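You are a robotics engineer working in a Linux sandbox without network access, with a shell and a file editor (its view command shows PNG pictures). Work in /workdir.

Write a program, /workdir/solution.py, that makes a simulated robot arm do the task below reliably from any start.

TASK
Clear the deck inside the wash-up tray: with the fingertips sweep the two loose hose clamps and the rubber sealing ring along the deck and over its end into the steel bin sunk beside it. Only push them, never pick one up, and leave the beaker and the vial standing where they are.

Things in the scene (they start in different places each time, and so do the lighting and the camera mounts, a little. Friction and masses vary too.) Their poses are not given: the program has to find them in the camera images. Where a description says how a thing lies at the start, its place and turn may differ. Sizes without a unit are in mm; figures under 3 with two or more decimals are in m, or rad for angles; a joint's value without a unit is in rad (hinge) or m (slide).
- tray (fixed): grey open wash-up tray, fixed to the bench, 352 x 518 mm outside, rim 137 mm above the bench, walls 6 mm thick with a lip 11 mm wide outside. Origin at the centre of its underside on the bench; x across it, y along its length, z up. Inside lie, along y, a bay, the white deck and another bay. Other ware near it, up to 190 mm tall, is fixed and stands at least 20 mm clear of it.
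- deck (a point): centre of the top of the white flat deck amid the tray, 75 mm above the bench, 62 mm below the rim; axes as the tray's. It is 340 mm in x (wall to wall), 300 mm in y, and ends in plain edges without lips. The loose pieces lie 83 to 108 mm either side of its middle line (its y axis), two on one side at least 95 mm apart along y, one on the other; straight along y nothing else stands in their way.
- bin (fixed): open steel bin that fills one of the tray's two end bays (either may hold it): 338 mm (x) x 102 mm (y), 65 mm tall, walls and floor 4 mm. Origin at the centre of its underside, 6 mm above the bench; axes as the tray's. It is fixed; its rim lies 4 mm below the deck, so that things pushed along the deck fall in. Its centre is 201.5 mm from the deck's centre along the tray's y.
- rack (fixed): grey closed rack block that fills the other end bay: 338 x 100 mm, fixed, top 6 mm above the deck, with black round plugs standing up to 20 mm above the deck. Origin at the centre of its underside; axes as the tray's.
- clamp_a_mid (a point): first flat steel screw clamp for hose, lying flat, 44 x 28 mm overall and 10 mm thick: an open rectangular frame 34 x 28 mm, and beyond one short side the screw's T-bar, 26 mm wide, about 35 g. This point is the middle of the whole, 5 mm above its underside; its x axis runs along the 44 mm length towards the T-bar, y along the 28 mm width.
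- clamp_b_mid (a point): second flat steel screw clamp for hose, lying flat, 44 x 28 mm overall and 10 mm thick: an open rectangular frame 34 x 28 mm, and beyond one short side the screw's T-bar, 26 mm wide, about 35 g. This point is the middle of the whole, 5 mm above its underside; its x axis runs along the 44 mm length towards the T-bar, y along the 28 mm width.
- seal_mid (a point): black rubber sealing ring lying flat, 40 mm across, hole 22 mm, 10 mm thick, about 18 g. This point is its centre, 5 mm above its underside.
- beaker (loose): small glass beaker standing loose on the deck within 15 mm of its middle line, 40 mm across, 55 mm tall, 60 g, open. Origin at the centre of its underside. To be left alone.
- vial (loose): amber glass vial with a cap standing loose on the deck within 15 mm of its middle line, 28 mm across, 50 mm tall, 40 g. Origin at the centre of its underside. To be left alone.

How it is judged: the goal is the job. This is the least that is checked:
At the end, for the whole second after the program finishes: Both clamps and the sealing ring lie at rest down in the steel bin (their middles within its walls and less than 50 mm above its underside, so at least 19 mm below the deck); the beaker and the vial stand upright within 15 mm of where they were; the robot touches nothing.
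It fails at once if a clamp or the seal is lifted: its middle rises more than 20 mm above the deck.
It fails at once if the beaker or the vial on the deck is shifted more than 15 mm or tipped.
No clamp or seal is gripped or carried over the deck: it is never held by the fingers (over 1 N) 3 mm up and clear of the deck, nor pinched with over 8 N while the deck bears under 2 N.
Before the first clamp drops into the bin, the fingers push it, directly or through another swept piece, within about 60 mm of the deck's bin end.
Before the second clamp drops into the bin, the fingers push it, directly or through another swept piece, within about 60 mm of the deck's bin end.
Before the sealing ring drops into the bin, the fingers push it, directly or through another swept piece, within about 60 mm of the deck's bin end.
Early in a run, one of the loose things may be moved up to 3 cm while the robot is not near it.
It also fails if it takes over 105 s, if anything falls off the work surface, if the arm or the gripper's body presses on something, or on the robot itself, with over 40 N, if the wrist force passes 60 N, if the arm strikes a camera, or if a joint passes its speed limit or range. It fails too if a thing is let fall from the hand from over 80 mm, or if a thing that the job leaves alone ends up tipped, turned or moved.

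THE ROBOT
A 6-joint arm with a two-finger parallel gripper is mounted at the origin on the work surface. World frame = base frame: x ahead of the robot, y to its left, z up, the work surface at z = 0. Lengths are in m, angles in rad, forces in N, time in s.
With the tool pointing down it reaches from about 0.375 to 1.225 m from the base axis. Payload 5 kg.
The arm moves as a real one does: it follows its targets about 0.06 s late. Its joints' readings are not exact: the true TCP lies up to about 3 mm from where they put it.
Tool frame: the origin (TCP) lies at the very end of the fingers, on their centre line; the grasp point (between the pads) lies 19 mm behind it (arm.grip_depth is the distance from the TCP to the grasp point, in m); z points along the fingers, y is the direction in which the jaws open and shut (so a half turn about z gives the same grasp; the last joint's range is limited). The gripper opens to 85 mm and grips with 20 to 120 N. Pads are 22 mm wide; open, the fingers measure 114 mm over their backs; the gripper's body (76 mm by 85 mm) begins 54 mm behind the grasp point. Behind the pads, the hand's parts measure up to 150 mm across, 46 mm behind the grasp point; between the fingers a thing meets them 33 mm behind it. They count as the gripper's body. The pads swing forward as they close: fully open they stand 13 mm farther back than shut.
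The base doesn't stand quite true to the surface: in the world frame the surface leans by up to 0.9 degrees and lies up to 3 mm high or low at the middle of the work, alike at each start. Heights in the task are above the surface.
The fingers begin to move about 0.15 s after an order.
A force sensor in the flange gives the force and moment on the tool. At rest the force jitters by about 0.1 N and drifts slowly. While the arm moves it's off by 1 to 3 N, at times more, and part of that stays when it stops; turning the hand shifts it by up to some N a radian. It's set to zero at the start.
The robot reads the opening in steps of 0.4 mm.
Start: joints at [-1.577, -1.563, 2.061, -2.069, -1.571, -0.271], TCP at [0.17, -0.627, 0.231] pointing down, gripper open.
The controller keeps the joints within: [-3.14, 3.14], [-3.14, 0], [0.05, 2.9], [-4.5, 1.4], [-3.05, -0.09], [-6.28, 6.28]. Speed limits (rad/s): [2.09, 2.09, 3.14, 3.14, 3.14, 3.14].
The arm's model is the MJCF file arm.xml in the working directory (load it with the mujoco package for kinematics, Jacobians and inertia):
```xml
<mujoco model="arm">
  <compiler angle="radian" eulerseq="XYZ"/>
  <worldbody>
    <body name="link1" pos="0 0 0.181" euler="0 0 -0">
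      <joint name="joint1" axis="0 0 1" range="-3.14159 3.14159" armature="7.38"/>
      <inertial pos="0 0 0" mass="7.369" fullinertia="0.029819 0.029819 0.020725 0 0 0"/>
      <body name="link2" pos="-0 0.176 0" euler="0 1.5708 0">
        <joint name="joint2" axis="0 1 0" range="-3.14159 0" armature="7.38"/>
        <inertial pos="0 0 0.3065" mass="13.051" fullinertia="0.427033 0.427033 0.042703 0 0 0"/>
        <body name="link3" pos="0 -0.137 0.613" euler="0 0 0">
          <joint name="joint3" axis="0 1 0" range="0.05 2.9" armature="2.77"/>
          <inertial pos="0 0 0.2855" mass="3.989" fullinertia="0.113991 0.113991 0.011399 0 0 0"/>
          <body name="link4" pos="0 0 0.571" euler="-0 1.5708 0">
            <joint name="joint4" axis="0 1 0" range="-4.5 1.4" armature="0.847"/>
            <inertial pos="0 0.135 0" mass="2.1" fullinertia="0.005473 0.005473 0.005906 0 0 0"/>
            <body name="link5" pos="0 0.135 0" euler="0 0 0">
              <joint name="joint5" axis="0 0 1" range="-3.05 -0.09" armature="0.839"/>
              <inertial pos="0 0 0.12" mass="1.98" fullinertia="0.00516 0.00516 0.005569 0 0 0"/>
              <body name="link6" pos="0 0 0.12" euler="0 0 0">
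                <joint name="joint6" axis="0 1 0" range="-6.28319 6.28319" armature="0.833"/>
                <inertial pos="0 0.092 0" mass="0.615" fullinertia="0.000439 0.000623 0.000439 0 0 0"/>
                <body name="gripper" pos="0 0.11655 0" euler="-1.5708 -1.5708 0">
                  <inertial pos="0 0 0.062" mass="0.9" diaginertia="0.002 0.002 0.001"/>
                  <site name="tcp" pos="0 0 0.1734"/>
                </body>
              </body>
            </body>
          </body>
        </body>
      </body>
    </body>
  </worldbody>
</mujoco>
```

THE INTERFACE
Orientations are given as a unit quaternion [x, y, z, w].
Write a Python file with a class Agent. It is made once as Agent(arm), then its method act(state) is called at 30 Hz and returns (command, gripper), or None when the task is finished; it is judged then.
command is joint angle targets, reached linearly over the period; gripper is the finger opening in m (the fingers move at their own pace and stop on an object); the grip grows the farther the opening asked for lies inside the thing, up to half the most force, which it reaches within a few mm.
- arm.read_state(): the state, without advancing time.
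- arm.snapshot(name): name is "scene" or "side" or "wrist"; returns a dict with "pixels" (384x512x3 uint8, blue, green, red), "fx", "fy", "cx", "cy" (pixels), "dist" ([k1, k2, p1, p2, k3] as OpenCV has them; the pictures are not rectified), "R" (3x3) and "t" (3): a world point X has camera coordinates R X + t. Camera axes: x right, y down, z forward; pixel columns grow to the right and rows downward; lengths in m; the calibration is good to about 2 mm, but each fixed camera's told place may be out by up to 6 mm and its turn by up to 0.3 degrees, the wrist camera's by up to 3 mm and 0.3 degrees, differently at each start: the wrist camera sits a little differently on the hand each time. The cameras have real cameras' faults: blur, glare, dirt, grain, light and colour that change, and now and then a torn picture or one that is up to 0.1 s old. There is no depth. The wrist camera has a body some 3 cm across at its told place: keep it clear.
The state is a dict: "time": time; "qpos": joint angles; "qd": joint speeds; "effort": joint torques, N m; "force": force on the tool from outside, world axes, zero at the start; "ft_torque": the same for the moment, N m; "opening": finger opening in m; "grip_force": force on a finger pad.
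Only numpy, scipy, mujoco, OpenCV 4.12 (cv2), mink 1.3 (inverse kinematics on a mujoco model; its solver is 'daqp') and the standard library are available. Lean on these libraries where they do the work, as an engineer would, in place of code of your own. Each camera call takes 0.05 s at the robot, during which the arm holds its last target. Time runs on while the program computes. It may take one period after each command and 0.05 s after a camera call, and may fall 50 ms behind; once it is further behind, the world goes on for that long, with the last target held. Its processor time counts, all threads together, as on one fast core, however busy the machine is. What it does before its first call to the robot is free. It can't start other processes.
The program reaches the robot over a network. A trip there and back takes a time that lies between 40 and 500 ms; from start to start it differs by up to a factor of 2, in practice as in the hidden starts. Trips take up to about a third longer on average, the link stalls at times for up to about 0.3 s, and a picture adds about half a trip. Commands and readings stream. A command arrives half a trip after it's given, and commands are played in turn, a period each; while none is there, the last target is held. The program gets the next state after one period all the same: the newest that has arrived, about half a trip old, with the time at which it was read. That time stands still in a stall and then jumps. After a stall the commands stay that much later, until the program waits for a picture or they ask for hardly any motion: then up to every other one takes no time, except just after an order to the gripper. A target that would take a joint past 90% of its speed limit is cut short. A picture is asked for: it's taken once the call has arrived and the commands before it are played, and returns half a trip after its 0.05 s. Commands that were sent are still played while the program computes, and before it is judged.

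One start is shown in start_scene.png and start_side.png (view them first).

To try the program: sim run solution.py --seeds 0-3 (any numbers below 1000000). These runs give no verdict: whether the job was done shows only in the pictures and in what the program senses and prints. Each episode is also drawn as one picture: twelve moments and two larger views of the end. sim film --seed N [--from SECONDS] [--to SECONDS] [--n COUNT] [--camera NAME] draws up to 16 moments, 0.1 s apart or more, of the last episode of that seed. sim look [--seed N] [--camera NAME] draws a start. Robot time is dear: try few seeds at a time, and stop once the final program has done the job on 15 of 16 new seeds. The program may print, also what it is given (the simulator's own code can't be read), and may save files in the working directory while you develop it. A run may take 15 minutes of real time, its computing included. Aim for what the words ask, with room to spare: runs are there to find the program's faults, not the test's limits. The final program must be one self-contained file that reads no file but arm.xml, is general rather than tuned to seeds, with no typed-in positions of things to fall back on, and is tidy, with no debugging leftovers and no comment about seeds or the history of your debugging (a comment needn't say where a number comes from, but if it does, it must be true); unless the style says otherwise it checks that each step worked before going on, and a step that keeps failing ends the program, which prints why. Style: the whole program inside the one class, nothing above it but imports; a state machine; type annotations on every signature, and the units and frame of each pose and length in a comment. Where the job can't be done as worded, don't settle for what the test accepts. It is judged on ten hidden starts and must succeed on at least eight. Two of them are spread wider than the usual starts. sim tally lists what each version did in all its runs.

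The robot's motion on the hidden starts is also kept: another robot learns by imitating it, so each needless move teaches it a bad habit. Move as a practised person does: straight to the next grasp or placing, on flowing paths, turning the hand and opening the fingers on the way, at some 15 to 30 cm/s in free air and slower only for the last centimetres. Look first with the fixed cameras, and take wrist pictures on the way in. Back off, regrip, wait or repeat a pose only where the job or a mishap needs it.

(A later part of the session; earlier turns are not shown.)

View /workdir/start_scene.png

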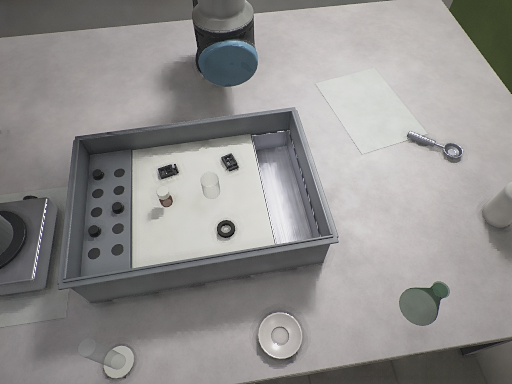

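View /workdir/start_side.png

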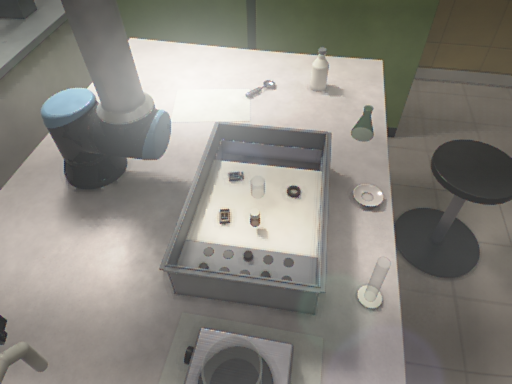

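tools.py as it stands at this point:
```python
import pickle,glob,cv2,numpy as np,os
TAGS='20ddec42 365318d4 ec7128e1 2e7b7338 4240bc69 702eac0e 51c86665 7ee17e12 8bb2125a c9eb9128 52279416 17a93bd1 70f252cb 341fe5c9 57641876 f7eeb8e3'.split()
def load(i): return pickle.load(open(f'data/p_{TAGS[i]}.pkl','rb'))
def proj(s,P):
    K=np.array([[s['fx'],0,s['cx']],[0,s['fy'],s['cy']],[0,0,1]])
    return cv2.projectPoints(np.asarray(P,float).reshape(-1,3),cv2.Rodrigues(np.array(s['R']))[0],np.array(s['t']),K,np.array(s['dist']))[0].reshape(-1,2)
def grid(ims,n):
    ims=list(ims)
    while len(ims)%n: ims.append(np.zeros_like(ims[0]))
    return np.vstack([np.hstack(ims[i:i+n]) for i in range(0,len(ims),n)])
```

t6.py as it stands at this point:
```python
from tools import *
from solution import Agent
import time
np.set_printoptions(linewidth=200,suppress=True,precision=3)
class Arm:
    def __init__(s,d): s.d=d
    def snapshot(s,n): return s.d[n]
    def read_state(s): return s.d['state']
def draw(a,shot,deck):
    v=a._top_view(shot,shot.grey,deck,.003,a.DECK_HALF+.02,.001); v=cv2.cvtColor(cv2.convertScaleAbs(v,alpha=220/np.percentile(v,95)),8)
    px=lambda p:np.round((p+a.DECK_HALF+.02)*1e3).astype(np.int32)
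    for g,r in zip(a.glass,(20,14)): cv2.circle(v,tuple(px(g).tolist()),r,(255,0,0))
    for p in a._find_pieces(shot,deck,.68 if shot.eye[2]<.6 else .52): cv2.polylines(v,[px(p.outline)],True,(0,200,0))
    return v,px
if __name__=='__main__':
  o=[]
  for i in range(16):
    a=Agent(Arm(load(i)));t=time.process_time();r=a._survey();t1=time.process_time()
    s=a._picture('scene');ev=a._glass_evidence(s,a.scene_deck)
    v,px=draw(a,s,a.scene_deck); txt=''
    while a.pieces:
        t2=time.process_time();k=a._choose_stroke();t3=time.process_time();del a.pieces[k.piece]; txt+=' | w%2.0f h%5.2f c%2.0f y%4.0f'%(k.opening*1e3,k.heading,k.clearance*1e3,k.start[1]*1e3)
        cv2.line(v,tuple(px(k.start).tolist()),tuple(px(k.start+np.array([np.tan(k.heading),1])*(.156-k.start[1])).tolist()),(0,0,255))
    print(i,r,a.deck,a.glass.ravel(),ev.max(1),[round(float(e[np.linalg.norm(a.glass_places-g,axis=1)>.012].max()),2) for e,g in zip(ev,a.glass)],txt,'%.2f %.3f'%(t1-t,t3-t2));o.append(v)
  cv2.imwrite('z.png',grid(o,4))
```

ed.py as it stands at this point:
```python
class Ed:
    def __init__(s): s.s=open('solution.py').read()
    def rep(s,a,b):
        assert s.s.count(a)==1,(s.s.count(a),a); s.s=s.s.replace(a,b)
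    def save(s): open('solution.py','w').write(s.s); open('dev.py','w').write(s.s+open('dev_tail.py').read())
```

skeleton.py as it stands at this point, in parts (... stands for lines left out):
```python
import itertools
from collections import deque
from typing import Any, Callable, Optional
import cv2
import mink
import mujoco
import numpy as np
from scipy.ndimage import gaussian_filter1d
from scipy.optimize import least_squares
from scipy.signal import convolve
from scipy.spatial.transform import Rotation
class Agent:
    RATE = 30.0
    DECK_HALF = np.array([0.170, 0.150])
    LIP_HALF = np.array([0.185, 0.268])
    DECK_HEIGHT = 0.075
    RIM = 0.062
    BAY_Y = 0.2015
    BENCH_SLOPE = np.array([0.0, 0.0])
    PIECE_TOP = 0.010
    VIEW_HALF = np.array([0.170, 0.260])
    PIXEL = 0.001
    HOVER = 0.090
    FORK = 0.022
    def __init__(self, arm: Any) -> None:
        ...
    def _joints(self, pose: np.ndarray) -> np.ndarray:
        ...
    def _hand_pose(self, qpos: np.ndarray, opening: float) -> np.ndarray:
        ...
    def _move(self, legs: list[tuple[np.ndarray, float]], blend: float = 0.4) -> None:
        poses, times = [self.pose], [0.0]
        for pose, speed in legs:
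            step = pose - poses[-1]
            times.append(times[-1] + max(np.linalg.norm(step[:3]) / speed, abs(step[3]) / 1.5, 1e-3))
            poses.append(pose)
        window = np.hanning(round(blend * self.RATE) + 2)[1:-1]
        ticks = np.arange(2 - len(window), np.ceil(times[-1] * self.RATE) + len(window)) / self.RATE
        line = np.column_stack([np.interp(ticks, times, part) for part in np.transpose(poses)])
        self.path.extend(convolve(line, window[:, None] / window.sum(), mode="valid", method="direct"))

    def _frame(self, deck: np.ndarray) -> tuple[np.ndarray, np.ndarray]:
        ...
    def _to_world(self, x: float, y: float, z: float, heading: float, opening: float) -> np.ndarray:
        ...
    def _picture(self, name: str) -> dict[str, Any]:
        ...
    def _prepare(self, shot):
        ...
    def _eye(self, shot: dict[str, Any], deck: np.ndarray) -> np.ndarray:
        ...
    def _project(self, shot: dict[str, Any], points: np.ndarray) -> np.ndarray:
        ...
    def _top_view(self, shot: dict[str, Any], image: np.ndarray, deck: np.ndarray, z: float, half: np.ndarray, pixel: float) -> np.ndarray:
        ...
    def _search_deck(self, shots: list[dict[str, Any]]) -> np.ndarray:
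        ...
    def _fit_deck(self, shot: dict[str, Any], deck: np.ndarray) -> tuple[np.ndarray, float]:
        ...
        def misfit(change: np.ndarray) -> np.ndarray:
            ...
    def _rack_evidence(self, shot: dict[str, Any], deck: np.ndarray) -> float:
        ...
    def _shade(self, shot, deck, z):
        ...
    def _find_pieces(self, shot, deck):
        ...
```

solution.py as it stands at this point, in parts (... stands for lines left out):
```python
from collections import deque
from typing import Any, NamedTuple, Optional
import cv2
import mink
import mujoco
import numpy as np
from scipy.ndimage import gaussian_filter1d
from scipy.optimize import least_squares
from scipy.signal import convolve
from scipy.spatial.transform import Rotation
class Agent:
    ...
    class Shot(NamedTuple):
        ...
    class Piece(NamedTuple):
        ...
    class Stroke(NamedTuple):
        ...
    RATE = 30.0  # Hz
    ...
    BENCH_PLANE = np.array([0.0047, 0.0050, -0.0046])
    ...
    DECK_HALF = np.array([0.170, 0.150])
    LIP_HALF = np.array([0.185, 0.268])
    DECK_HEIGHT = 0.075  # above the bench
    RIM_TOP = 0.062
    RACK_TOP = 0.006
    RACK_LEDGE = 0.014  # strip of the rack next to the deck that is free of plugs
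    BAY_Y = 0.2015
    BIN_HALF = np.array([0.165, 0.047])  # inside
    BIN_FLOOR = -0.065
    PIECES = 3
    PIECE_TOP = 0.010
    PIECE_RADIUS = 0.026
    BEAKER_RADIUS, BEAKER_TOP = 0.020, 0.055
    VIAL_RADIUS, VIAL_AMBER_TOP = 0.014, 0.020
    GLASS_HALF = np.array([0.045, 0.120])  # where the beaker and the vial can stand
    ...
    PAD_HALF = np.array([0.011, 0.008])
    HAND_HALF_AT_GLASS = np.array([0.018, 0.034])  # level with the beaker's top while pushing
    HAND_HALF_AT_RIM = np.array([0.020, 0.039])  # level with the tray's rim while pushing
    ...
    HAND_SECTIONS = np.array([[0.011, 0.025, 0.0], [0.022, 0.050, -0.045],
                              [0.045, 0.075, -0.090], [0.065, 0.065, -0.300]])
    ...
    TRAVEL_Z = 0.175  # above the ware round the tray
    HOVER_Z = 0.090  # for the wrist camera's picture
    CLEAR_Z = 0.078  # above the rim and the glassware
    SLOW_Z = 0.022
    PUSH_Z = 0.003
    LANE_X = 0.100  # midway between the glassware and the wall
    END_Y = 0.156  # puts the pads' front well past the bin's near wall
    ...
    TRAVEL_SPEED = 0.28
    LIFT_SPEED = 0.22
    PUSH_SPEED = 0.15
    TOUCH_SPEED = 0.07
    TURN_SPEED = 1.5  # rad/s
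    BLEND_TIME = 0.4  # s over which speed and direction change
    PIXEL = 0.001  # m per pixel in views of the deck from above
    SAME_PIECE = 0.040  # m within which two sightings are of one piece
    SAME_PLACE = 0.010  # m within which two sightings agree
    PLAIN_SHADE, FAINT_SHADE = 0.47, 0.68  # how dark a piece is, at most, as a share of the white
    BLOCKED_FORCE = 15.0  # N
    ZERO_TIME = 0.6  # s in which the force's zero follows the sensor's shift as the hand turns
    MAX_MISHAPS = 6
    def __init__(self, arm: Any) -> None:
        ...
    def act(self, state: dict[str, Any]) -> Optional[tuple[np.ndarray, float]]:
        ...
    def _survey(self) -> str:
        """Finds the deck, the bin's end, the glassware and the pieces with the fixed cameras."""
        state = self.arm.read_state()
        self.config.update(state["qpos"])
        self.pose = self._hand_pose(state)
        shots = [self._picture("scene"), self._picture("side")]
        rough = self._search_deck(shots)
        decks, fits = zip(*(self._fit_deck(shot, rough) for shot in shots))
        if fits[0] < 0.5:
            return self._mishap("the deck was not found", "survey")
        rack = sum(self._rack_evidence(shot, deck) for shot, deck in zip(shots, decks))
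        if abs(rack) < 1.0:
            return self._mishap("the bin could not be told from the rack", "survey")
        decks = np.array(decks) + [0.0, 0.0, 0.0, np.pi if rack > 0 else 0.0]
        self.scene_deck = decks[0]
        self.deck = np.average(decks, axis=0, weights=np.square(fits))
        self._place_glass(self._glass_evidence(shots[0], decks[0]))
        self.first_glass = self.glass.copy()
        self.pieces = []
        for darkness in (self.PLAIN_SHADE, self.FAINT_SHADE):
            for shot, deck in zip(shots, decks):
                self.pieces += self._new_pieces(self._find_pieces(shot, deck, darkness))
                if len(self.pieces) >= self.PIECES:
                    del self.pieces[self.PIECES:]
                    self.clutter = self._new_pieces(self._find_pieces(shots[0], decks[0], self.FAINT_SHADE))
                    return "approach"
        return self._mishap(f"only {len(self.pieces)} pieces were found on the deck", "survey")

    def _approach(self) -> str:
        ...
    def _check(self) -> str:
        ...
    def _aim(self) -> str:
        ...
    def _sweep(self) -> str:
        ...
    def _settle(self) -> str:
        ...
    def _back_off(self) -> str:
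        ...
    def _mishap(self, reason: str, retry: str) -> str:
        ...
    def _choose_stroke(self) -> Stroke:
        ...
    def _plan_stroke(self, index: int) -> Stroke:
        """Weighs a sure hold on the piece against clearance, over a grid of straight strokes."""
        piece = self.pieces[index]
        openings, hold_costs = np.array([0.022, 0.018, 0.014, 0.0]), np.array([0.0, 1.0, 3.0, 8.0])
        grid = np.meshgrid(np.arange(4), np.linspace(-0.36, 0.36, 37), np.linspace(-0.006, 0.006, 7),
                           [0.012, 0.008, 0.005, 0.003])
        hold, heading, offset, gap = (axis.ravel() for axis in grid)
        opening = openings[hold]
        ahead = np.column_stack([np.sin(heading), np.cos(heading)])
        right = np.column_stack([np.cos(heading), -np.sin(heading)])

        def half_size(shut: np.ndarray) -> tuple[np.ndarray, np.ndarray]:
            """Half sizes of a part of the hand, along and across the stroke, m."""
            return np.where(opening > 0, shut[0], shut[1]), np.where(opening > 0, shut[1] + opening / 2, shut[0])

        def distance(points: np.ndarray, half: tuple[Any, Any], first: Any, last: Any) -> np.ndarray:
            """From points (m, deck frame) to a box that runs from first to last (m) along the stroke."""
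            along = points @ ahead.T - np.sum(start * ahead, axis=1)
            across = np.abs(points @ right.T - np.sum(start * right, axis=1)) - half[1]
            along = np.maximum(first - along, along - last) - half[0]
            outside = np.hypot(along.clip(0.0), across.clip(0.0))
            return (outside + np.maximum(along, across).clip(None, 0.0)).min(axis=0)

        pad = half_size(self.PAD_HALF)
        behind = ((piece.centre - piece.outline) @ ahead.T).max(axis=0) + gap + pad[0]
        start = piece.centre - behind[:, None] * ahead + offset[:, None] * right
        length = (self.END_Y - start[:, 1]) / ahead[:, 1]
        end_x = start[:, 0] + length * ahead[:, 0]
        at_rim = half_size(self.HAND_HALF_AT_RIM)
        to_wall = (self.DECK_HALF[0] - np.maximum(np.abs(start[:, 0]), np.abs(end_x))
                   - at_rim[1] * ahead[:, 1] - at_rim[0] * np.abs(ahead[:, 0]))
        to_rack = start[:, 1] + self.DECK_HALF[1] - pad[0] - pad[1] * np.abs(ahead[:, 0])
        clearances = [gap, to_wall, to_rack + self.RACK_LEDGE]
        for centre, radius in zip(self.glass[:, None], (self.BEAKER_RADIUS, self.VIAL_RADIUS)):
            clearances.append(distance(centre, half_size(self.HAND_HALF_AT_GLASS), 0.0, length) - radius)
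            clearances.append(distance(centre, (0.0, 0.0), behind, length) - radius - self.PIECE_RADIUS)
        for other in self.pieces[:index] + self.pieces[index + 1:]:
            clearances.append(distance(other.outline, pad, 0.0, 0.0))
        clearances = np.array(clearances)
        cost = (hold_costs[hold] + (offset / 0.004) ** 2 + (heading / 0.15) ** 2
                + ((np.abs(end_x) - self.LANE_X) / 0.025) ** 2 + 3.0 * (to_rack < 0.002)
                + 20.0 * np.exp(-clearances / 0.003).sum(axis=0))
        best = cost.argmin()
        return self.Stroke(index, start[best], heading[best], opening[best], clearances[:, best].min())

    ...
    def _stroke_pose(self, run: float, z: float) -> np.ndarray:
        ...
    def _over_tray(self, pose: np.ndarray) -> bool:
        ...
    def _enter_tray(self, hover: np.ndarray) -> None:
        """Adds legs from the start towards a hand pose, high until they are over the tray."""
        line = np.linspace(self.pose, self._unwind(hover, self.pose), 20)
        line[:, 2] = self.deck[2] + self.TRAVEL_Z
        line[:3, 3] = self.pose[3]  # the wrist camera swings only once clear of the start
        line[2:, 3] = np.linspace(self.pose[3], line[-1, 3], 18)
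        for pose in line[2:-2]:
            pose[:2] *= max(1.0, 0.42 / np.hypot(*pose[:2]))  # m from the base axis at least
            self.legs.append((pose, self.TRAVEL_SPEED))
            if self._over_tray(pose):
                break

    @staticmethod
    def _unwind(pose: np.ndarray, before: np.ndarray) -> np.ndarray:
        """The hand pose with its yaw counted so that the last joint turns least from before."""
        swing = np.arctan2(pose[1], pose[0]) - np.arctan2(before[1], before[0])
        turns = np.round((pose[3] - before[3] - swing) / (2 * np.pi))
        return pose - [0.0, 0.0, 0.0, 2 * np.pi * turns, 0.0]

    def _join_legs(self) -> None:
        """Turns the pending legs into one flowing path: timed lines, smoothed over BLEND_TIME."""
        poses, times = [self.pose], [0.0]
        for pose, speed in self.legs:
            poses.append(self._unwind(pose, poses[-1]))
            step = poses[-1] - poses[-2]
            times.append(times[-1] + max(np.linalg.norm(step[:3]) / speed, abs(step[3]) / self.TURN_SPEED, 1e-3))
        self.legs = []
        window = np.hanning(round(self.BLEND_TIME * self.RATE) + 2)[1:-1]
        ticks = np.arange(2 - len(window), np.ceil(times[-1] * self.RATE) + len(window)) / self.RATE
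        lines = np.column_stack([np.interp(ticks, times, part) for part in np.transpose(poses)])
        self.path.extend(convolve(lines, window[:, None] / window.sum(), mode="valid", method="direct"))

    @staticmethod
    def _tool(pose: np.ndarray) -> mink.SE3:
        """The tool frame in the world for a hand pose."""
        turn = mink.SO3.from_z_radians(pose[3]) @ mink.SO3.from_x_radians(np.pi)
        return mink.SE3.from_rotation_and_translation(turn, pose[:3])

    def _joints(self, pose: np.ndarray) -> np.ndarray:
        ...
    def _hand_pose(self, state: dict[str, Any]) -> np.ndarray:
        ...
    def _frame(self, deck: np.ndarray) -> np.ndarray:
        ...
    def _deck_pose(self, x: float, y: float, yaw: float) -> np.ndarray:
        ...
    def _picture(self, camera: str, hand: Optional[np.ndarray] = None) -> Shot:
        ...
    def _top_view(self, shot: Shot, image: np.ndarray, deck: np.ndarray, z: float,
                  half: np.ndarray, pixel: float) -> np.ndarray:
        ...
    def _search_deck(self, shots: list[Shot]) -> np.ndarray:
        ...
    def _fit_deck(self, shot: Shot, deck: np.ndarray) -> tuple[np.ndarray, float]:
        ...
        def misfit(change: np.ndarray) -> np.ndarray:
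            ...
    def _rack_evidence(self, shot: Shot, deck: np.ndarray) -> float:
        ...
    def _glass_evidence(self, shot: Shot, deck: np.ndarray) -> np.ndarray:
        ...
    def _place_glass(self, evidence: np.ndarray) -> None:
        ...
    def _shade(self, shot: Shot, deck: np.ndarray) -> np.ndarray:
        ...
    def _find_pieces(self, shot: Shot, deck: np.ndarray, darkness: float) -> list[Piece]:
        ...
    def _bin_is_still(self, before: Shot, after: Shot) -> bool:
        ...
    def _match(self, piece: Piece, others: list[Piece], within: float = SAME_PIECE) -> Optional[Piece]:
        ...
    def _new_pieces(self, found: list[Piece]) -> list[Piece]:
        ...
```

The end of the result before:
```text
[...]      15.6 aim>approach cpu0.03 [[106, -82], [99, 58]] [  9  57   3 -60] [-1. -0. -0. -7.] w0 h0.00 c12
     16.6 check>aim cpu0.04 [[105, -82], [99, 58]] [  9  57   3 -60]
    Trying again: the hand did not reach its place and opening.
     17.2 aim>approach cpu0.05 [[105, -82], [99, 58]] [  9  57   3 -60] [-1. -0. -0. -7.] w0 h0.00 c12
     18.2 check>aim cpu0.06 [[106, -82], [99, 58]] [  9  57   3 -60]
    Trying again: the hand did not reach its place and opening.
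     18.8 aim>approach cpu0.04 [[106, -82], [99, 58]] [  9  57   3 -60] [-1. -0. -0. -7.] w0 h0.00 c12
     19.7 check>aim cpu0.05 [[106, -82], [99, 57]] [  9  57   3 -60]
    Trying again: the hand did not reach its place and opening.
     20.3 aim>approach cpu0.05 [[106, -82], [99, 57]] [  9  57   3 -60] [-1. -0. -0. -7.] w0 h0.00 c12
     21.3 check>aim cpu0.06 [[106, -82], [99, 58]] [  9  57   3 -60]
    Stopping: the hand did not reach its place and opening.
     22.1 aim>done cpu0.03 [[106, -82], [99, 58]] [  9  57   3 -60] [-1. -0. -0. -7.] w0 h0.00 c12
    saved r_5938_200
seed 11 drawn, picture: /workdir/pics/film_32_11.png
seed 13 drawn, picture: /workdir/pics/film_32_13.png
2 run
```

```bash
cd /workdir; python - <<'E'
from tools import *
np.set_printoptions(linewidth=200,suppress=True,precision=3)
log=pickle.load(open('data/r_5938_200.pkl','rb'))[0]
for l in log[::25]: print('%.1f'%l[0],l[1],l[2])
E
python - <<'E'
from ed import Ed
e=Ed();rep=e.rep
rep('''so that the last joint turns least from before."""
        swing = np.arctan2(pose[1], pose[0]) - np.arctan2(before[1], before[0])
        turns = np.round((pose[3] - before[3] - swing) / (2 * np.pi))
        return pose - [0.0, 0.0, 0.0, 2 * np.pi * turns, 0.0]
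''','''so that the last joint turns little from before
        and stays well within its range."""
        twist, twist_before = (p[3] - np.arctan2(p[1], p[0]) for p in (pose, before))
        turns = np.round((twist - np.clip(twist_before, -np.pi / 2, np.pi / 2)) / (2 * np.pi))
        return pose - [0.0, 0.0, 0.0, 2 * np.pi * turns, 0.0]
''')
e.save()
s=e.s.replace("[0.0, 1.0, 3.0, 8.0]","[0.0, 1.0, 3.0, -50.0 if len(self.pieces) > 1 else 8.0]").replace("[0.012, 0.008, 0.005, 0.003])","[0.012, 0.008, 0.005, 0.003] if len(self.pieces) > 1 else [piece.centre[1] + 0.1485 - 0.032])").replace("3.0 * (to_rack < 0.002)","0.0").replace("to_rack + self.RACK_LEDGE]","to_rack + self.RACK_LEDGE + 0.01]")
open('forced.py','w').write(s+open('dev_tail.py').read())
E
cat > kin.py <<'E'
from t6 import *
r=np.random.default_rng(1);lo=np.full(6,9.);hi=-lo;vm=0;em=0
for n in range(40):
    d=load(0);a=Agent(Arm(d));a.config.update(d['state']['qpos']);a.pose=a._hand_pose(d['state'])
    a.deck=a._deck_pose(r.uniform(.47,.68),r.uniform(-.2,.2),r.uniform(-.25,.25)+np.pi*r.integers(2))
    a.glass=np.array([[0,.05],[0,-.05]]);t=np.linspace(0,6.28,12)
    a.pieces=[a.Piece(np.array(c),c+.022*np.c_[np.cos(t),np.sin(t)]) for c in [(.1,.07),(.1,-.07),(-.1,r.uniform(-.09,.09))]];Q=[]
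    while True:
        a._approach()
        for p in a.path:
            q=a._joints(p);Q.append(q);a.pose=p
        em=max(em,np.abs(a._hand_pose({'qpos':q,'opening':0})-p)[:3].max());a.path.clear()
        if not a.pieces:break
        if r.random()<.4:a.stroke=a.stroke._replace(opening=0.)
        a._sweep()
    Q=np.array(Q);lo=np.minimum(lo,Q.min(0));hi=np.maximum(hi,Q.max(0));vm=np.maximum(vm,np.abs(np.diff(Q,axis=0)).max(0)*30)
print(lo,hi,vm,em)
E
python kin.py; sim run forced.py --seeds 13
```

```text
0.0 [ 0.17  -0.627  0.231 -1.306  0.085] [ 0.17  -0.627  0.231 -1.306  0.085]
1.8 [ 0.278 -0.471  0.248 -0.822  0.068] [ 0.199 -0.585  0.24  -1.306  0.083]
2.7 [ 0.41  -0.279  0.248  0.41   0.047] [ 0.331 -0.394  0.248 -0.325  0.062]
3.5 [ 0.541 -0.089  0.224  1.629  0.026] [ 0.461 -0.205  0.248  0.883  0.041]
4.3 [0.671 0.099 0.175 2.835 0.005] [ 0.587 -0.022  0.207  2.055  0.021]
6.3 [0.701 0.141 0.111 3.101 0.   ] [0.7   0.141 0.164 3.106 0.   ]
7.1 [0.699 0.089 0.077 3.1   0.   ] [0.701 0.14  0.081 3.1   0.   ]
8.0 [ 0.693 -0.036  0.076  3.1    0.   ] [ 0.697  0.045  0.077  3.1   -0.   ]
8.8 [ 0.689 -0.133  0.105  3.1    0.   ] [ 0.692 -0.08   0.076  3.1   -0.   ]
9.7 [ 0.632 -0.085  0.154  4.026  0.   ] [ 0.682 -0.117  0.151 -3.053  0.   ]
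10.5 [ 0.553 -0.038  0.159  5.276  0.   ] [ 0.604 -0.069  0.156 -1.815  0.   ]
11.3 [ 0.493 -0.001  0.163  6.241  0.   ] [ 0.526 -0.021  0.161 -0.565  0.   ]
14.5 [0.492 0.    0.163 6.241 0.   ] [ 0.5    0.033  0.163 -0.229  0.   ]
18.8 [0.492 0.    0.163 6.241 0.   ] [ 0.5    0.033  0.163 -0.229  0.   ]
[-1.577 -2.136  1.805 -2.423 -1.571 -3.91 ] [ 0.294 -1.14   2.696 -1.918 -1.571  3.232] [0.716 0.678 0.512 0.669 0.    2.157] 1.9984014443252818e-15
seed 13: ran (26.16 s)
  peaks (forces smoothed over 0.04 s; joint_speed as a share of its limit): {'wrist_N': 3.44, 'joint_speed': 0.66}
  printed:
      0.9 survey>approach cpu0.15 [[105, -83], [99, 57], [-103, -85]] [  9  57   6 -60]
      5.4 check>aim cpu0.07 [[105, -83], [99, 59], [-102, -85]] [  9  57   6 -60]
      5.9 aim>sweep cpu0.09 [[105, -83], [99, 59], [-103, -86]] [  9  57   3 -60] [-1. -0. -0. -7.] w0 h0.00 c12
     12.0 check>aim cpu0.05 [[106, -82], [99, 57]] [  9  57   3 -60]
     12.6 aim>sweep cpu0.07 [[106, -82], [95, 58]] [  9  57   6 -60] [-1. -3. -0. -9.] w0 h0.02 c12
     16.7 check>aim cpu0.04 [[106, -82]] [  9  57   6 -60]
     17.3 aim>sweep cpu0.05 [[106, -82]] [  6  57   6 -60] [ 1. -3. -0. -7.] w22 h0.00 c14
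     21.5 check>settle cpu0.07 [] [  6  57   6 -60]
    The deck is clear. Beaker and vial are 0.000 and 0.000 m from where they were seen.
    Done: all is at rest in the bin.
    saved r_5938_200
seed 13 drawn, picture: /workdir/pics/film_33_13.png
1 run
```

```bash
cd /workdir; python - <<'E'
from ed import Ed
e=Ed();rep=e.rep
i=e.s.index("    @staticmethod\n    def _unwind");j=e.s.index("    def _join_legs");e.s=e.s[:i]+e.s[j:]
rep("self._unwind(hover, self.pose)","hover")
rep("poses.append(self._unwind(pose, poses[-1]))","poses.append(pose)")
rep("        decks = np.array(decks) + [0.0, 0.0, 0.0, np.pi if rack > 0 else 0.0]\n",
"        # Turn y towards the bin, the way round that keeps the last joint near mid-range.\n        decks = np.array(decks) - [0.0, 0.0, 0.0, np.pi if rack > 0 else 0.0]\n")
e.save()
E
sed -i 's/+np.pi\*r.integers(2))/-np.pi*r.integers(2))/' kin.py; python kin.py; python t6.py | cut -c1-50; cat solution.py
```

```text
[-1.577 -2.136  1.805 -2.423 -1.571 -3.91 ] [ 0.294 -1.14   2.696 -1.918 -1.571  3.232] [0.716 0.678 0.512 0.669 0.    2.157] 2.1094237467877974e-15
0 approach [ 0.552 -0.098  0.073 -3.212] [-0.006  
1 approach [ 0.519  0.107  0.073 -3.081] [ 0.003 -
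2 approach [ 0.597 -0.016  0.073 -3.2  ] [ 0.006 -
3 approach [ 0.593 -0.1    0.073 -3.13 ] [ 0.003  
4 approach [ 0.546  0.112  0.074 -3.201] [ 0.     
5 approach [ 0.519  0.09   0.073 -0.027] [ 0.     
6 approach [ 0.567 -0.033  0.073 -0.02 ] [-0.012 -
7 approach [ 0.606  0.084  0.074 -3.182] [ 0.    -
8 approach [ 0.566 -0.043  0.073  0.038] [-0.003 -
9 approach [0.587 0.01  0.073 0.04 ] [-0.006  0.06
10 approach [ 0.531  0.064  0.073 -3.194] [ 0.006 
11 approach [ 0.521 -0.099  0.072 -0.061] [-0.003 
12 approach [ 0.573 -0.048  0.073 -3.187] [-0.003 
13 approach [ 0.593  0.021  0.073 -3.177] [ 0.009 
14 approach [ 0.538 -0.021  0.073  0.053] [-0.006 
15 approach [ 0.543  0.086  0.073 -0.067] [-0.006 
from collections import deque
from typing import Any, NamedTuple, Optional

import cv2
import mink
import mujoco
import numpy as np
from scipy.ndimage import gaussian_filter1d
from scipy.optimize import least_squares
from scipy.signal import convolve
from scipy.spatial.transform import Rotation


class Agent:
    """Sweeps two hose clamps and a sealing ring off the deck into the bin, one stroke each.

    The fingers stand a little apart, as a fork that keeps the piece centred while pushing it.

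    States: survey -> approach -> check -> aim -> sweep -> approach ... check -> settle -> done.
    A blocked hand goes through back_off; a step that keeps failing ends the program.

    Lengths are in m, angles in rad, times in s and forces in N. Frames:
      world: the robot's base frame.
      deck:  origin at the centre of the deck's top, y towards the bin, z normal to the bench.
      tool:  origin at the fingertips, z along the fingers, x towards the wrist camera.
    A "deck pose" is [x, y, z, yaw] of the deck frame in the world.
    A "hand pose" is [x, y, z, yaw of tool x, finger opening] in the world, fingers down.
    """

    class Shot(NamedTuple):
        """An undistorted picture; pixels that show nothing of use are 0."""

        grey: np.ndarray
        blueness: np.ndarray  # blue over red: low on amber glass
        matrix: np.ndarray  # 3x4, world (m) to pixels
        eye: np.ndarray  # camera position, m, world

    class Piece(NamedTuple):
        """A clamp or the ring, as seen from above."""

        centre: np.ndarray  # x, y in m, deck frame
        outline: np.ndarray  # convex hull, rows of x, y in m, deck frame

    class Stroke(NamedTuple):
        """A straight push of one piece over the deck's end."""

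        piece: int  # index into the list of pieces
        start: np.ndarray  # where the fingertips come down: x, y in m, deck frame
        heading: float  # rad from the deck's y towards its x
        opening: float  # m; 0 means pushing with the back of the shut fingers
        clearance: float  # m to the nearest thing that must not be touched

    RATE = 30.0  # Hz

    # Height of the bench in the world is BENCH_PLANE @ [x, y, 1], in m. The base's lean is
    # alike at each start; it was calibrated by touching the deck with the fingertips.
    BENCH_PLANE = np.array([0.0047, 0.0050, -0.0046])

    # Sizes of the things, m, deck frame.
    DECK_HALF = np.array([0.170, 0.150])
    LIP_HALF = np.array([0.185, 0.268])
    DECK_HEIGHT = 0.075  # above the bench
    RIM_TOP = 0.062
    RACK_TOP = 0.006
    RACK_LEDGE = 0.014  # strip of the rack next to the deck that is free of plugs
    BAY_Y = 0.2015
    BIN_HALF = np.array([0.165, 0.047])  # inside
    BIN_FLOOR = -0.065
    PIECES = 3
    PIECE_TOP = 0.010
    PIECE_RADIUS = 0.026
    BEAKER_RADIUS, BEAKER_TOP = 0.020, 0.055
    VIAL_RADIUS, VIAL_AMBER_TOP = 0.014, 0.020
    GLASS_HALF = np.array([0.045, 0.120])  # where the beaker and the vial can stand

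    # The hand, m, tool frame. Half sizes along y are for shut fingers.
    PAD_HALF = np.array([0.011, 0.008])
    HAND_HALF_AT_GLASS = np.array([0.018, 0.034])  # level with the beaker's top while pushing
    HAND_HALF_AT_RIM = np.array([0.020, 0.039])  # level with the tray's rim while pushing
    # Sections that enclose the hand and wrist: half size in x, half size in y, z.
    HAND_SECTIONS = np.array([[0.011, 0.025, 0.0], [0.022, 0.050, -0.045],
                              [0.045, 0.075, -0.090], [0.065, 0.065, -0.300]])

    # Fingertip heights and places, m, deck frame.
    TRAVEL_Z = 0.175  # above the ware round the tray
    HOVER_Z = 0.090  # for the wrist camera's picture
    CLEAR_Z = 0.078  # above the rim and the glassware
    SLOW_Z = 0.022
    PUSH_Z = 0.003
    LANE_X = 0.100  # midway between the glassware and the wall
    END_Y = 0.156  # puts the pads' front well past the bin's near wall

    # Fingertip speeds, m/s.
    TRAVEL_SPEED = 0.28
    LIFT_SPEED = 0.22
    PUSH_SPEED = 0.15
    TOUCH_SPEED = 0.07
    TURN_SPEED = 1.5  # rad/s
    BLEND_TIME = 0.4  # s over which speed and direction change

    PIXEL = 0.001  # m per pixel in views of the deck from above
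    SAME_PIECE = 0.040  # m within which two sightings are of one piece
    SAME_PLACE = 0.010  # m within which two sightings agree
    PLAIN_SHADE, FAINT_SHADE = 0.47, 0.68  # how dark a piece is, at most, as a share of the white
    BLOCKED_FORCE = 15.0  # N
    ZERO_TIME = 0.6  # s in which the force's zero follows the sensor's shift as the hand turns
    MAX_MISHAPS = 6

    def __init__(self, arm: Any) -> None:
        cv2.setNumThreads(1)
        self.arm = arm
        model = mujoco.MjModel.from_xml_path("arm.xml")
        self.config = mink.Configuration(model)
        self.task = mink.FrameTask("tcp", "site", position_cost=1.0, orientation_cost=0.3)
        self.limits = [mink.ConfigurationLimit(model)]
        self.states = {"survey": self._survey, "approach": self._approach, "check": self._check,
                       "aim": self._aim, "sweep": self._sweep, "settle": self._settle,
                       "back_off": self._back_off}
        self.phase = "survey"
        self.mishaps = 0
        self.force_zero = np.zeros(3)  # N, world
        self.pose = np.zeros(5)  # hand pose last commanded
        self.legs: list[tuple[np.ndarray, float]] = []  # hand pose and speed (m/s), to be joined
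        self.path: deque[np.ndarray] = deque()  # hand poses to send, one per period
        self.deck = np.zeros(4)  # deck pose that the hand steers by
        self.scene_deck = np.zeros(4)  # deck pose as the scene camera sees it
        self.glass = np.full((2, 2), np.nan)  # beaker and vial: x, y in m, deck frame
        x, y = (np.arange(-half, half + 1e-6, 0.003) for half in self.GLASS_HALF)
        self.glass_places = np.stack(np.meshgrid(x, y), axis=2).reshape(-1, 2).astype(np.float32)
        self.first_glass = self.glass.copy()  # the same, at the start
        self.scene_glass = np.zeros(0)  # the last scene picture's evidence for them
        self.pieces: list[Agent.Piece] = []  # believed to lie on the deck
        self.sighted: list[Agent.Piece] = []  # found in the last scene picture
        self.clutter: list[Agent.Piece] = []  # shadows and dirt that look like pieces from the start
        self.stroke: Optional[Agent.Stroke] = None
        self.unconfirmed = False  # a piece was swept but not yet seen to be gone

    def act(self, state: dict[str, Any]) -> Optional[tuple[np.ndarray, float]]:
        """Plays the planned path; when it runs out, steps the state machine for the next."""
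        self.force_zero += (state["force"] - self.force_zero) / (self.ZERO_TIME * self.RATE)
        if self.phase == "check" and np.linalg.norm(state["force"] - self.force_zero) > self.BLOCKED_FORCE:
            self.path.clear()
            self.phase = "back_off"
        while not self.path:
            if self.phase == "done":
                return None
            self.phase = self.states[self.phase]()
        self.pose = self.path.popleft()
        return self._joints(self.pose), float(self.pose[4])

    # States. Each returns the name of the next.

    def _survey(self) -> str:
        """Finds the deck, the bin's end, the glassware and the pieces with the fixed cameras."""
        state = self.arm.read_state()
        self.config.update(state["qpos"])
        self.pose = self._hand_pose(state)
        shots = [self._picture("scene"), self._picture("side")]
        rough = self._search_deck(shots)
        decks, fits = zip(*(self._fit_deck(shot, rough) for shot in shots))
        if fits[0] < 0.5:
            return self._mishap("the deck was not found", "survey")
        rack = sum(self._rack_evidence(shot, deck) for shot, deck in zip(shots, decks))
        if abs(rack) < 1.0:
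            return self._mishap("the bin could not be told from the rack", "survey")
        # Turn y towards the bin, the way round that keeps the last joint near mid-range.
        decks = np.array(decks) - [0.0, 0.0, 0.0, np.pi if rack > 0 else 0.0]
        self.scene_deck = decks[0]
        self.deck = np.average(decks, axis=0, weights=np.square(fits))
        self._place_glass(self._glass_evidence(shots[0], decks[0]))
        self.first_glass = self.glass.copy()
        self.pieces = []
        for darkness in (self.PLAIN_SHADE, self.FAINT_SHADE):
            for shot, deck in zip(shots, decks):
                self.pieces += self._new_pieces(self._find_pieces(shot, deck, darkness))
                if len(self.pieces) >= self.PIECES:
                    del self.pieces[self.PIECES:]
                    self.clutter = self._new_pieces(self._find_pieces(shots[0], decks[0], self.FAINT_SHADE))
                    return "approach"
        return self._mishap(f"only {len(self.pieces)} pieces were found on the deck", "survey")

    def _approach(self) -> str:
        """Runs on from any pending legs to hover over the start of the next stroke."""
        if self.pieces:
            self.stroke = self._choose_stroke()
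            hover = self._stroke_pose(0.0, self.HOVER_Z)
            if not self.legs and not self._over_tray(self.pose):
                self._enter_tray(hover)
            self.legs.append((hover, self.TRAVEL_SPEED))
        self._join_legs()
        return "check"

    def _check(self) -> str:
        """Checks with the scene camera that the swept piece is gone, and where the rest lie."""
        shot = self._picture("scene", self.pose)
        deck, fit = self._fit_deck(shot, self.scene_deck)
        if fit < 0.4:
            return self._mishap("the scene camera's picture was unusable", "check")
        self.scene_glass = self._glass_evidence(shot, deck)
        self.sighted = [piece for piece in self._find_pieces(shot, deck, self.PLAIN_SHADE)
                        if not self._match(piece, self.clutter, self.SAME_PLACE)]
        left = self._new_pieces(self.sighted)[:1] if self.unconfirmed else []
        self.unconfirmed = False
        self.pieces = [self._match(piece, self.sighted) or piece for piece in self.pieces] + left
        if left:
            return self._mishap("a swept piece stayed on the deck", "approach")
        return "aim" if self.pieces else "settle"

    def _aim(self) -> str:
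        """Measures the piece and its surroundings with the wrist camera and settles the stroke."""
        index = self.stroke.piece
        sighted = self._match(self.pieces[index], self.sighted)
        for _ in range(2):
            shot = self._picture("wrist", self.pose)
            deck, fit = self._fit_deck(shot, self.deck)
            deck = deck if fit > 0.5 else self.deck
            found = self._match(self.pieces[index], self._find_pieces(shot, deck, self.FAINT_SHADE))
            if found and (not sighted or self._match(found, [sighted], self.SAME_PLACE)):
                break
        error = self._hand_pose(self.arm.read_state()) - self.pose
        if np.linalg.norm(error[:3]) > 0.005 or abs(error[4]) > 0.004:
            return self._mishap("the hand did not reach its place and opening", "approach")
        if not (found or sighted):
            del self.pieces[index]
            return self._mishap("a piece is no longer where it was seen", "approach")
        self.deck = deck
        self.pieces[index] = found or sighted
        self._place_glass(self.scene_glass + self._glass_evidence(shot, deck))
        self.stroke = self._choose_stroke()
        if self.stroke.piece != index:
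            return self._mishap("another piece has to go first", "approach")
        if self.stroke.clearance <= 0.0:
            return self._mishap("there is no room for the fingers to push a piece", "check")
        return "sweep"

    def _sweep(self) -> str:
        """Comes down behind the piece, pushes it over the deck's end and lifts the hand."""
        stroke = self.stroke
        length = (self.END_Y - stroke.start[1]) / np.cos(stroke.heading)
        on_rack = self.PAD_HALF[0] + 0.002 - self.DECK_HALF[1] - stroke.start[1]
        self.legs.append((self._stroke_pose(0.0, self.SLOW_Z), self.LIFT_SPEED))
        down = 0.0  # m along the stroke to where the fingertips are at pushing height
        if on_rack > 0.0:
            down = on_rack + 0.008
            above_rack = (self.RACK_TOP + self.PIECE_TOP) / 2
            self.legs += [(self._stroke_pose(run, above_rack), self.TOUCH_SPEED) for run in (0.0, on_rack + 0.003)]
        self.legs += [(self._stroke_pose(down, self.PUSH_Z), self.TOUCH_SPEED),
                      (self._stroke_pose(down + 0.020, self.PUSH_Z), self.TOUCH_SPEED),
                      (self._stroke_pose(length, self.PUSH_Z), self.PUSH_SPEED),
                      (self._stroke_pose(length - 0.020, self.CLEAR_Z), self.LIFT_SPEED)]
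        del self.pieces[stroke.piece]
        self.unconfirmed = True
        return "approach"

    def _settle(self) -> str:
        """Watches the bin with the wrist camera until nothing in it moves, and reports."""
        self._place_glass(self.scene_glass)
        shift = np.linalg.norm(self.glass - self.first_glass, axis=1)
        print(f"The deck is clear. Beaker and vial are {shift[0]:.3f} and {shift[1]:.3f} m from where they were seen.")
        before = self._picture("wrist", self.pose)
        for _ in range(12):
            shot = self._picture("wrist", self.pose)
            if self._bin_is_still(before, shot):
                print("Done: all is at rest in the bin.")
                return "done"
            before = shot
        print("Stopping: something in the bin does not come to rest.")
        return "done"

    def _back_off(self) -> str:
        """Lifts the hand straight up after it met something, to look again."""
        up = self.pose.copy()
        up[2] = max(up[2], self.deck[2] + self.HOVER_Z)
        self.legs = [(up, self.LIFT_SPEED)]
        self._join_legs()
        return self._mishap("the hand was blocked", "approach")

    def _mishap(self, reason: str, retry: str) -> str:
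< truncated lines 296-400 >
...(round(self.BLEND_TIME * self.RATE) + 2)[1:-1]
        ticks = np.arange(2 - len(window), np.ceil(times[-1] * self.RATE) + len(window)) / self.RATE
        lines = np.column_stack([np.interp(ticks, times, part) for part in np.transpose(poses)])
        self.path.extend(convolve(lines, window[:, None] / window.sum(), mode="valid", method="direct"))

    @staticmethod
    def _tool(pose: np.ndarray) -> mink.SE3:
        """The tool frame in the world for a hand pose."""
        turn = mink.SO3.from_z_radians(pose[3]) @ mink.SO3.from_x_radians(np.pi)
        return mink.SE3.from_rotation_and_translation(turn, pose[:3])

    def _joints(self, pose: np.ndarray) -> np.ndarray:
        """Joint angles (rad) for a hand pose near the last one."""
        self.task.set_target(self._tool(pose))
        for _ in range(2):
            step = mink.solve_ik(self.config, [self.task], 1.0, "daqp", damping=1e-8, limits=self.limits)
            self.config.integrate_inplace(step, 1.0)
        return self.config.q

    def _hand_pose(self, state: dict[str, Any]) -> np.ndarray:
        """The hand pose that a state reports."""
        config = mink.Configuration(self.config.model, state["qpos"])
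        tool = config.get_transform_frame_to_world("tcp", "site").as_matrix()
        return np.array([*tool[:3, 3], np.arctan2(tool[1, 0], tool[0, 0]), state["opening"]])

    # Perception.

    def _frame(self, deck: np.ndarray) -> np.ndarray:
        """The 4x4 transform from the deck frame to the world for a deck pose."""
        lean = Rotation.from_rotvec([self.BENCH_PLANE[1], -self.BENCH_PLANE[0], 0.0])
        frame = np.eye(4)
        frame[:3, :3] = (lean * Rotation.from_rotvec([0.0, 0.0, deck[3]])).as_matrix()
        frame[:3, 3] = deck[:3]
        return frame

    def _deck_pose(self, x: float, y: float, yaw: float) -> np.ndarray:
        """The deck pose of a tray that stands on the bench at x, y (m, world)."""
        return np.array([x, y, self.BENCH_PLANE @ [x, y, 1.0] + self.DECK_HEIGHT, yaw])

    def _picture(self, camera: str, hand: Optional[np.ndarray] = None) -> Shot:
        """Takes a picture, and blanks out the hand if its hand pose is given."""
        raw = self.arm.snapshot(camera)
        lens = np.array([[raw["fx"], 0.0, raw["cx"]], [0.0, raw["fy"], raw["cy"]], [0.0, 0.0, 1.0]])
        matrix = lens @ np.column_stack([raw["R"], raw["t"]])
        colour = cv2.undistort(raw["pixels"].astype(np.float32) + 6.0, lens, raw["dist"])
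        if hand is not None:
            corners = np.array([[sx * x, sy * y, z, 1.0] for x, y, z in self.HAND_SECTIONS
                                for sx in (-1, 1) for sy in (-1, 1)])
            rays = corners @ (matrix @ self._tool(hand).as_matrix()).T
            rays = rays[rays[:, 2] > 0.02]
            hull = cv2.convexHull((rays[:, :2] / rays[:, 2:]).astype(np.int32))
            cv2.fillConvexPoly(colour, hull, (0, 0, 0))
            cv2.polylines(colour, [hull], True, (0, 0, 0), 9)
        return self.Shot(cv2.cvtColor(colour, cv2.COLOR_BGR2GRAY), colour[..., 0] / colour[..., 2].clip(1.0),
                         matrix, -raw["R"].T @ raw["t"])

    def _top_view(self, shot: Shot, image: np.ndarray, deck: np.ndarray, z: float,
                  half: np.ndarray, pixel: float) -> np.ndarray:
        """An image of a shot laid on the plane z (m, deck frame): columns along x, rows along y,
        reaching half (m) from the centre, at pixel (m) per pixel."""
        plane = np.array([[pixel, 0.0, -half[0]], [0.0, pixel, -half[1]], [0.0, 0.0, z], [0.0, 0.0, 1.0]])
        size = tuple(int(n) + 1 for n in np.round(2 * half / pixel))
        return cv2.warpPerspective(image, shot.matrix @ self._frame(deck) @ plane, size,
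                                   flags=cv2.INTER_LINEAR | cv2.WARP_INVERSE_MAP)

    def _search_deck(self, shots: list[Shot]) -> np.ndarray:
        """A rough deck pose: where a bright deck sits within a dark lip, anywhere in reach ahead."""
        pixel, n = 0.006, 161
        middle = self._deck_pose(0.65, 0.0, 0.0)
        half = np.full(2, pixel * (n - 1) / 2)
        images = [np.log(cv2.blur(shot.grey, (3, 3)).clip(1.0)) for shot in shots]
        layers = []
        for z, size, sign in ((0.0, self.DECK_HALF, 1), (self.RIM_TOP, self.LIP_HALF, -1)):
            views = [self._top_view(shot, image, middle, z, half, pixel) for shot, image in zip(shots, images)]
            layers.append((sign * np.mean(views, axis=0), np.round(size / pixel).astype(int)))
        best, deck = -np.inf, middle
        for degrees in range(-60, 61, 3):
            turn = cv2.getRotationMatrix2D(((n - 1) / 2, (n - 1) / 2), degrees, 1.0)
            score = np.zeros((n, n), np.float32)
            for view, (half_x, half_y) in layers:
                turned = cv2.warpAffine(view, turn, (n, n), borderMode=cv2.BORDER_REPLICATE)
                for axis, reach, side in ((1, half_x, (1, 2 * half_y + 1)), (0, half_y, (2 * half_x + 1, 1))):
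                    rise = cv2.blur(np.clip(np.roll(turned, -2, axis) - np.roll(turned, 2, axis), -0.3, 0.3), side)
                    score += np.roll(rise, reach, axis) - np.roll(rise, -reach, axis)
            _, peak, _, at = cv2.minMaxLoc(score)
            if peak > best:
                x, y = middle[:2] + cv2.invertAffineTransform(turn) @ [*at, 1.0] * pixel - half
                best, deck = peak, self._deck_pose(x, y, np.radians(degrees))
        return deck

    def _fit_deck(self, shot: Shot, deck: np.ndarray) -> tuple[np.ndarray, float]:
        """Fits a deck pose to the borders of the white; gives it and the share of them that agree."""
        frame = self._frame(deck)
        eye = np.linalg.solve(frame, [*shot.eye, 1.0])
        along = np.linspace(-0.135, 0.135, 28)
        points, normals = [], []  # m, deck frame
        for side in (-1.0, 1.0):
            z = 0.0 if side * eye[0] < self.DECK_HALF[0] else self.RIM_TOP  # a near wall hides its foot
            points += [(side * self.DECK_HALF[0], a + (eye[1] - a) * z / eye[2], z) for a in along]
            points += [(a, side * self.DECK_HALF[1], 0.0) for a in along]
            normals += [(side, 0.0, 0.0)] * len(along) + [(0.0, side, 0.0)] * len(along)
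        points, normals = np.array(points), np.array(normals)
        probes = points[:, None] + normals[:, None] * np.linspace(-0.016, 0.016, 33)[:, None]
        pixels = cv2.perspectiveTransform(probes, shot.matrix @ frame).astype(np.float32)
        profiles = cv2.remap(shot.grey, pixels, None, cv2.INTER_LINEAR)
        fall = -gaussian_filter1d(np.log(profiles.clip(1.0)), 1.5, axis=1, order=1)
        seen = profiles.min(axis=1) > 5.0
        found = seen & (fall.max(axis=1) > 0.025)
        edges = probes[np.arange(len(points)), fall.argmax(axis=1)]
        gaps = np.sum((edges - points) * normals, axis=1)[found]
        slopes = np.column_stack([normals[:, :2], np.cross(points, normals)[:, 2]])[found]

        def misfit(change: np.ndarray) -> np.ndarray:
            """Gaps (m) left by a small change of x, y and yaw, and a weak pull towards none."""
            return np.concatenate([gaps - slopes @ change, change * [0.15, 0.15, 0.1]])

        change = np.zeros(3)
        for loss in ("soft_l1", "cauchy"):
            change = least_squares(misfit, change, loss=loss, f_scale=0.0015, ftol=1e-3).x
        x, y = (frame @ [*change[:2], 0.0, 1.0])[:2]
        agreeing = np.sum(np.abs(gaps - slopes @ change) < 0.003)
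        return self._deck_pose(x, y, deck[3] + change[2]), agreeing / max(seen.sum(), 15)

    def _rack_evidence(self, shot: Shot, deck: np.ndarray) -> float:
        """Log ratio of dark round spots in the bay at +y to those at -y: only the rack has them."""
        pixel, half = 0.003, np.array([0.150, 0.261])
        view = self._top_view(shot, np.log(shot.grey.clip(1.0)), deck, 2 * self.RACK_TOP, half, pixel)
        view = cv2.GaussianBlur(view, (0, 0), 0.008 / pixel)
        xx, yy, xy = (cv2.Sobel(view, -1, *order) for order in ((2, 0), (0, 2), (1, 1)))
        spots = ((xx + yy) / 2 - np.hypot((xx - yy) / 2, xy)).clip(0.0) ** 2
        y, x = np.indices(view.shape) * pixel - half[::-1, None, None]
        bays = [spots[(np.abs(x) < 0.125) & (np.abs(y - side * self.BAY_Y) < 0.035)].sum() for side in (-1, 1)]
        return float(np.log((bays[1] + 1e-3) / (bays[0] + 1e-3)))

    def _glass_evidence(self, shot: Shot, deck: np.ndarray) -> np.ndarray:
        """For the beaker and the vial, how well the silhouette fits at each of glass_places."""
        frame = self._frame(deck)
        to_eye = np.linalg.solve(frame, [*shot.eye, 1.0])[:2] - self.glass_places
        # Round the silhouette: the foot's near half, the top's far half and the two flanks.
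        arc, flank = np.linspace(-1.3, 1.3, 7), np.linspace(0.1, 0.9, 5)
        angles = np.concatenate([arc, arc + np.pi, np.repeat([-np.pi / 2, np.pi / 2], len(flank))])
        levels = np.concatenate([np.repeat([0.0, 1.0], len(arc)), flank, flank])
        angles = (angles + np.arctan2(to_eye[:, 1:], to_eye[:, :1])).astype(np.float32)
        outward = np.stack([np.cos(angles), np.sin(angles)], axis=2)
        points = np.empty((*angles.shape, 3), np.float32)  # m, deck frame
        scores = []
        for image, radius, top, plain, too_strong in (
                (shot.grey, self.BEAKER_RADIUS, self.BEAKER_TOP, 0.05, 0.3),
                (shot.blueness, self.VIAL_RADIUS, self.VIAL_AMBER_TOP, 0.12, np.inf)):
            image = cv2.GaussianBlur(np.where(shot.grey > 5.0, np.log(image.clip(1e-3)), np.nan), (3, 3), 0.6)
            sides = []
            for reach in (radius + 0.003, radius - 0.003):
                points[..., :2] = self.glass_places[:, None] + reach * outward
                points[..., 2] = top * levels
                pixels = cv2.perspectiveTransform(points, shot.matrix @ frame)
                sides.append(cv2.remap(image, pixels, None, cv2.INTER_LINEAR, borderValue=np.nan))
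            step = sides[0] - sides[1]
            scores.append(np.where(np.abs(step) < too_strong, np.clip(step / plain, -1.0, 1.0), 0.0).mean(axis=1))
        return np.array(scores)

    def _place_glass(self, evidence: np.ndarray) -> None:
        """Puts the beaker and the vial where the evidence is best, favouring where they were."""
        for index, score in enumerate(evidence):
            moved = np.linalg.norm(self.glass_places - self.glass[index], axis=1)
            best = np.argmax(score + 0.2 * (moved < 0.005) - (moved > 0.036))
            if score[best] > 0.55 or np.isnan(moved[best]):
                self.glass[index] = self.glass_places[best]

    def _shade(self, shot: Shot, deck: np.ndarray) -> np.ndarray:
        """The deck from above as a share of its local white; 1 where it cannot be seen."""
        z = self.PIECE_TOP / 2
        view = self._top_view(shot, shot.grey, deck, z, self.DECK_HALF, self.PIXEL)
        eye = np.linalg.solve(self._frame(deck), [*shot.eye, 1.0])
        x = np.linspace(-1.0, 1.0, view.shape[1]) * self.DECK_HALF[0]
        x_at_rim = x + (eye[0] - x) * (self.RIM_TOP - z) / (eye[2] - z)
        lit = (view > 5.0) & (np.maximum(np.abs(x), np.abs(x_at_rim)) < self.DECK_HALF[0])
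        seen = cv2.erode(lit.astype(np.uint8), np.ones((9, 9), np.uint8), borderValue=0) > 0
        dim = 0.7 * np.percentile(view[::4, ::4], 90)  # lighter than a piece, about as dark as a shadow
        filled = np.where(seen, cv2.GaussianBlur(view, (0, 0), 2.0), dim)
        # Closing along y wipes out the pieces but keeps the long shadows of the walls.
        white = cv2.morphologyEx(filled, cv2.MORPH_CLOSE, np.ones((round(0.081 / self.PIXEL), 1), np.uint8))
        return np.where(seen, view / white.clip(1.0), 1.0).astype(np.float32)

    def _find_pieces(self, shot: Shot, deck: np.ndarray, darkness: float) -> list[Piece]:
        """Spots of a piece's size on the deck whose shade gets down to darkness, the plainest first."""
        reach = round(0.031 / self.PIXEL)
        shade = np.pad(self._shade(shot, deck), reach, constant_values=1.0)
        radius = np.hypot(*(np.indices((2 * reach + 1,) * 2) - reach)) * self.PIXEL
        cover = cv2.blur(np.clip((0.85 - shade) / 0.4, 0.0, 1.0), (round(0.039 / self.PIXEL),) * 2)
        cover = cover[reach:-reach, reach:-reach].copy()
        pieces = []
        while cover.max() > 0.25:
            at = cv2.minMaxLoc(cover)[3]
            cv2.circle(cover, at, round(0.034 / self.PIXEL), 0.0, -1)
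            patch = shade[at[1]:at[1] + 2 * reach + 1, at[0]:at[0] + 2 * reach + 1]
            dark = np.percentile(patch[radius < 0.022], 12)
            mask = ((patch < dark + 0.4 * (1.0 - dark)) & (radius < reach * self.PIXEL)).astype(np.uint8)
            mask = cv2.morphologyEx(mask, cv2.MORPH_CLOSE, np.ones((5, 5), np.uint8))
            mask = cv2.morphologyEx(mask, cv2.MORPH_OPEN, np.ones((3, 3), np.uint8))
            if dark > darkness or not mask.any():
                continue
            hull = cv2.convexHull(cv2.findNonZero(mask))
            moments = cv2.moments(hull)
            area, width = moments["m00"] * self.PIXEL ** 2, min(cv2.minAreaRect(hull)[1]) * self.PIXEL
            if not (8e-4 < area < 21e-4 and width > 0.021):  # m^2, m
                continue
            corner = (np.array(at) - reach) * self.PIXEL - self.DECK_HALF
            centre = corner + np.array([moments["m10"], moments["m01"]]) / moments["m00"] * self.PIXEL
            # The vial is dark too, and stands by the middle line.
            if min(abs(centre[0]), np.linalg.norm(centre - self.glass[1])) > 2 * self.VIAL_RADIUS:
                pieces.append(self.Piece(centre, corner + hull[:, 0] * self.PIXEL))
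        return pieces

    def _bin_is_still(self, before: Shot, after: Shot) -> bool:
        """Whether two pictures show the bin's floor alike, but for broad changes of light."""
        centre = self._frame(self.deck) @ [0.0, self.BAY_Y, 0.0, 1.0]
        bay = self._deck_pose(*centre[:2], self.deck[3])
        views = [self._top_view(shot, shot.grey, bay, self.BIN_FLOOR, self.BIN_HALF, 2 * self.PIXEL)
                 for shot in (before, after)]
        seen = cv2.erode(np.minimum(*views), np.ones((9, 9), np.uint8)) > 5.0
        change = np.log(views[0].clip(1.0) / views[1].clip(1.0)) * seen
        local = cv2.GaussianBlur(change, (0, 0), 1.5) - cv2.GaussianBlur(change, (0, 0), 6.0)
        return bool(np.abs(local).max() < 0.3)

    def _match(self, piece: Piece, others: list[Piece], within: float = SAME_PIECE) -> Optional[Piece]:
        """The nearest of the others to the piece, if it lies within the distance (m)."""
        gaps = [np.linalg.norm(other.centre - piece.centre) for other in others]
        return others[int(np.argmin(gaps))] if gaps and min(gaps) < within else None

    def _new_pieces(self, found: list[Piece]) -> list[Piece]:
        """Those of the found pieces that are not yet known."""
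        return [piece for piece in found if not self._match(piece, self.pieces)]
```

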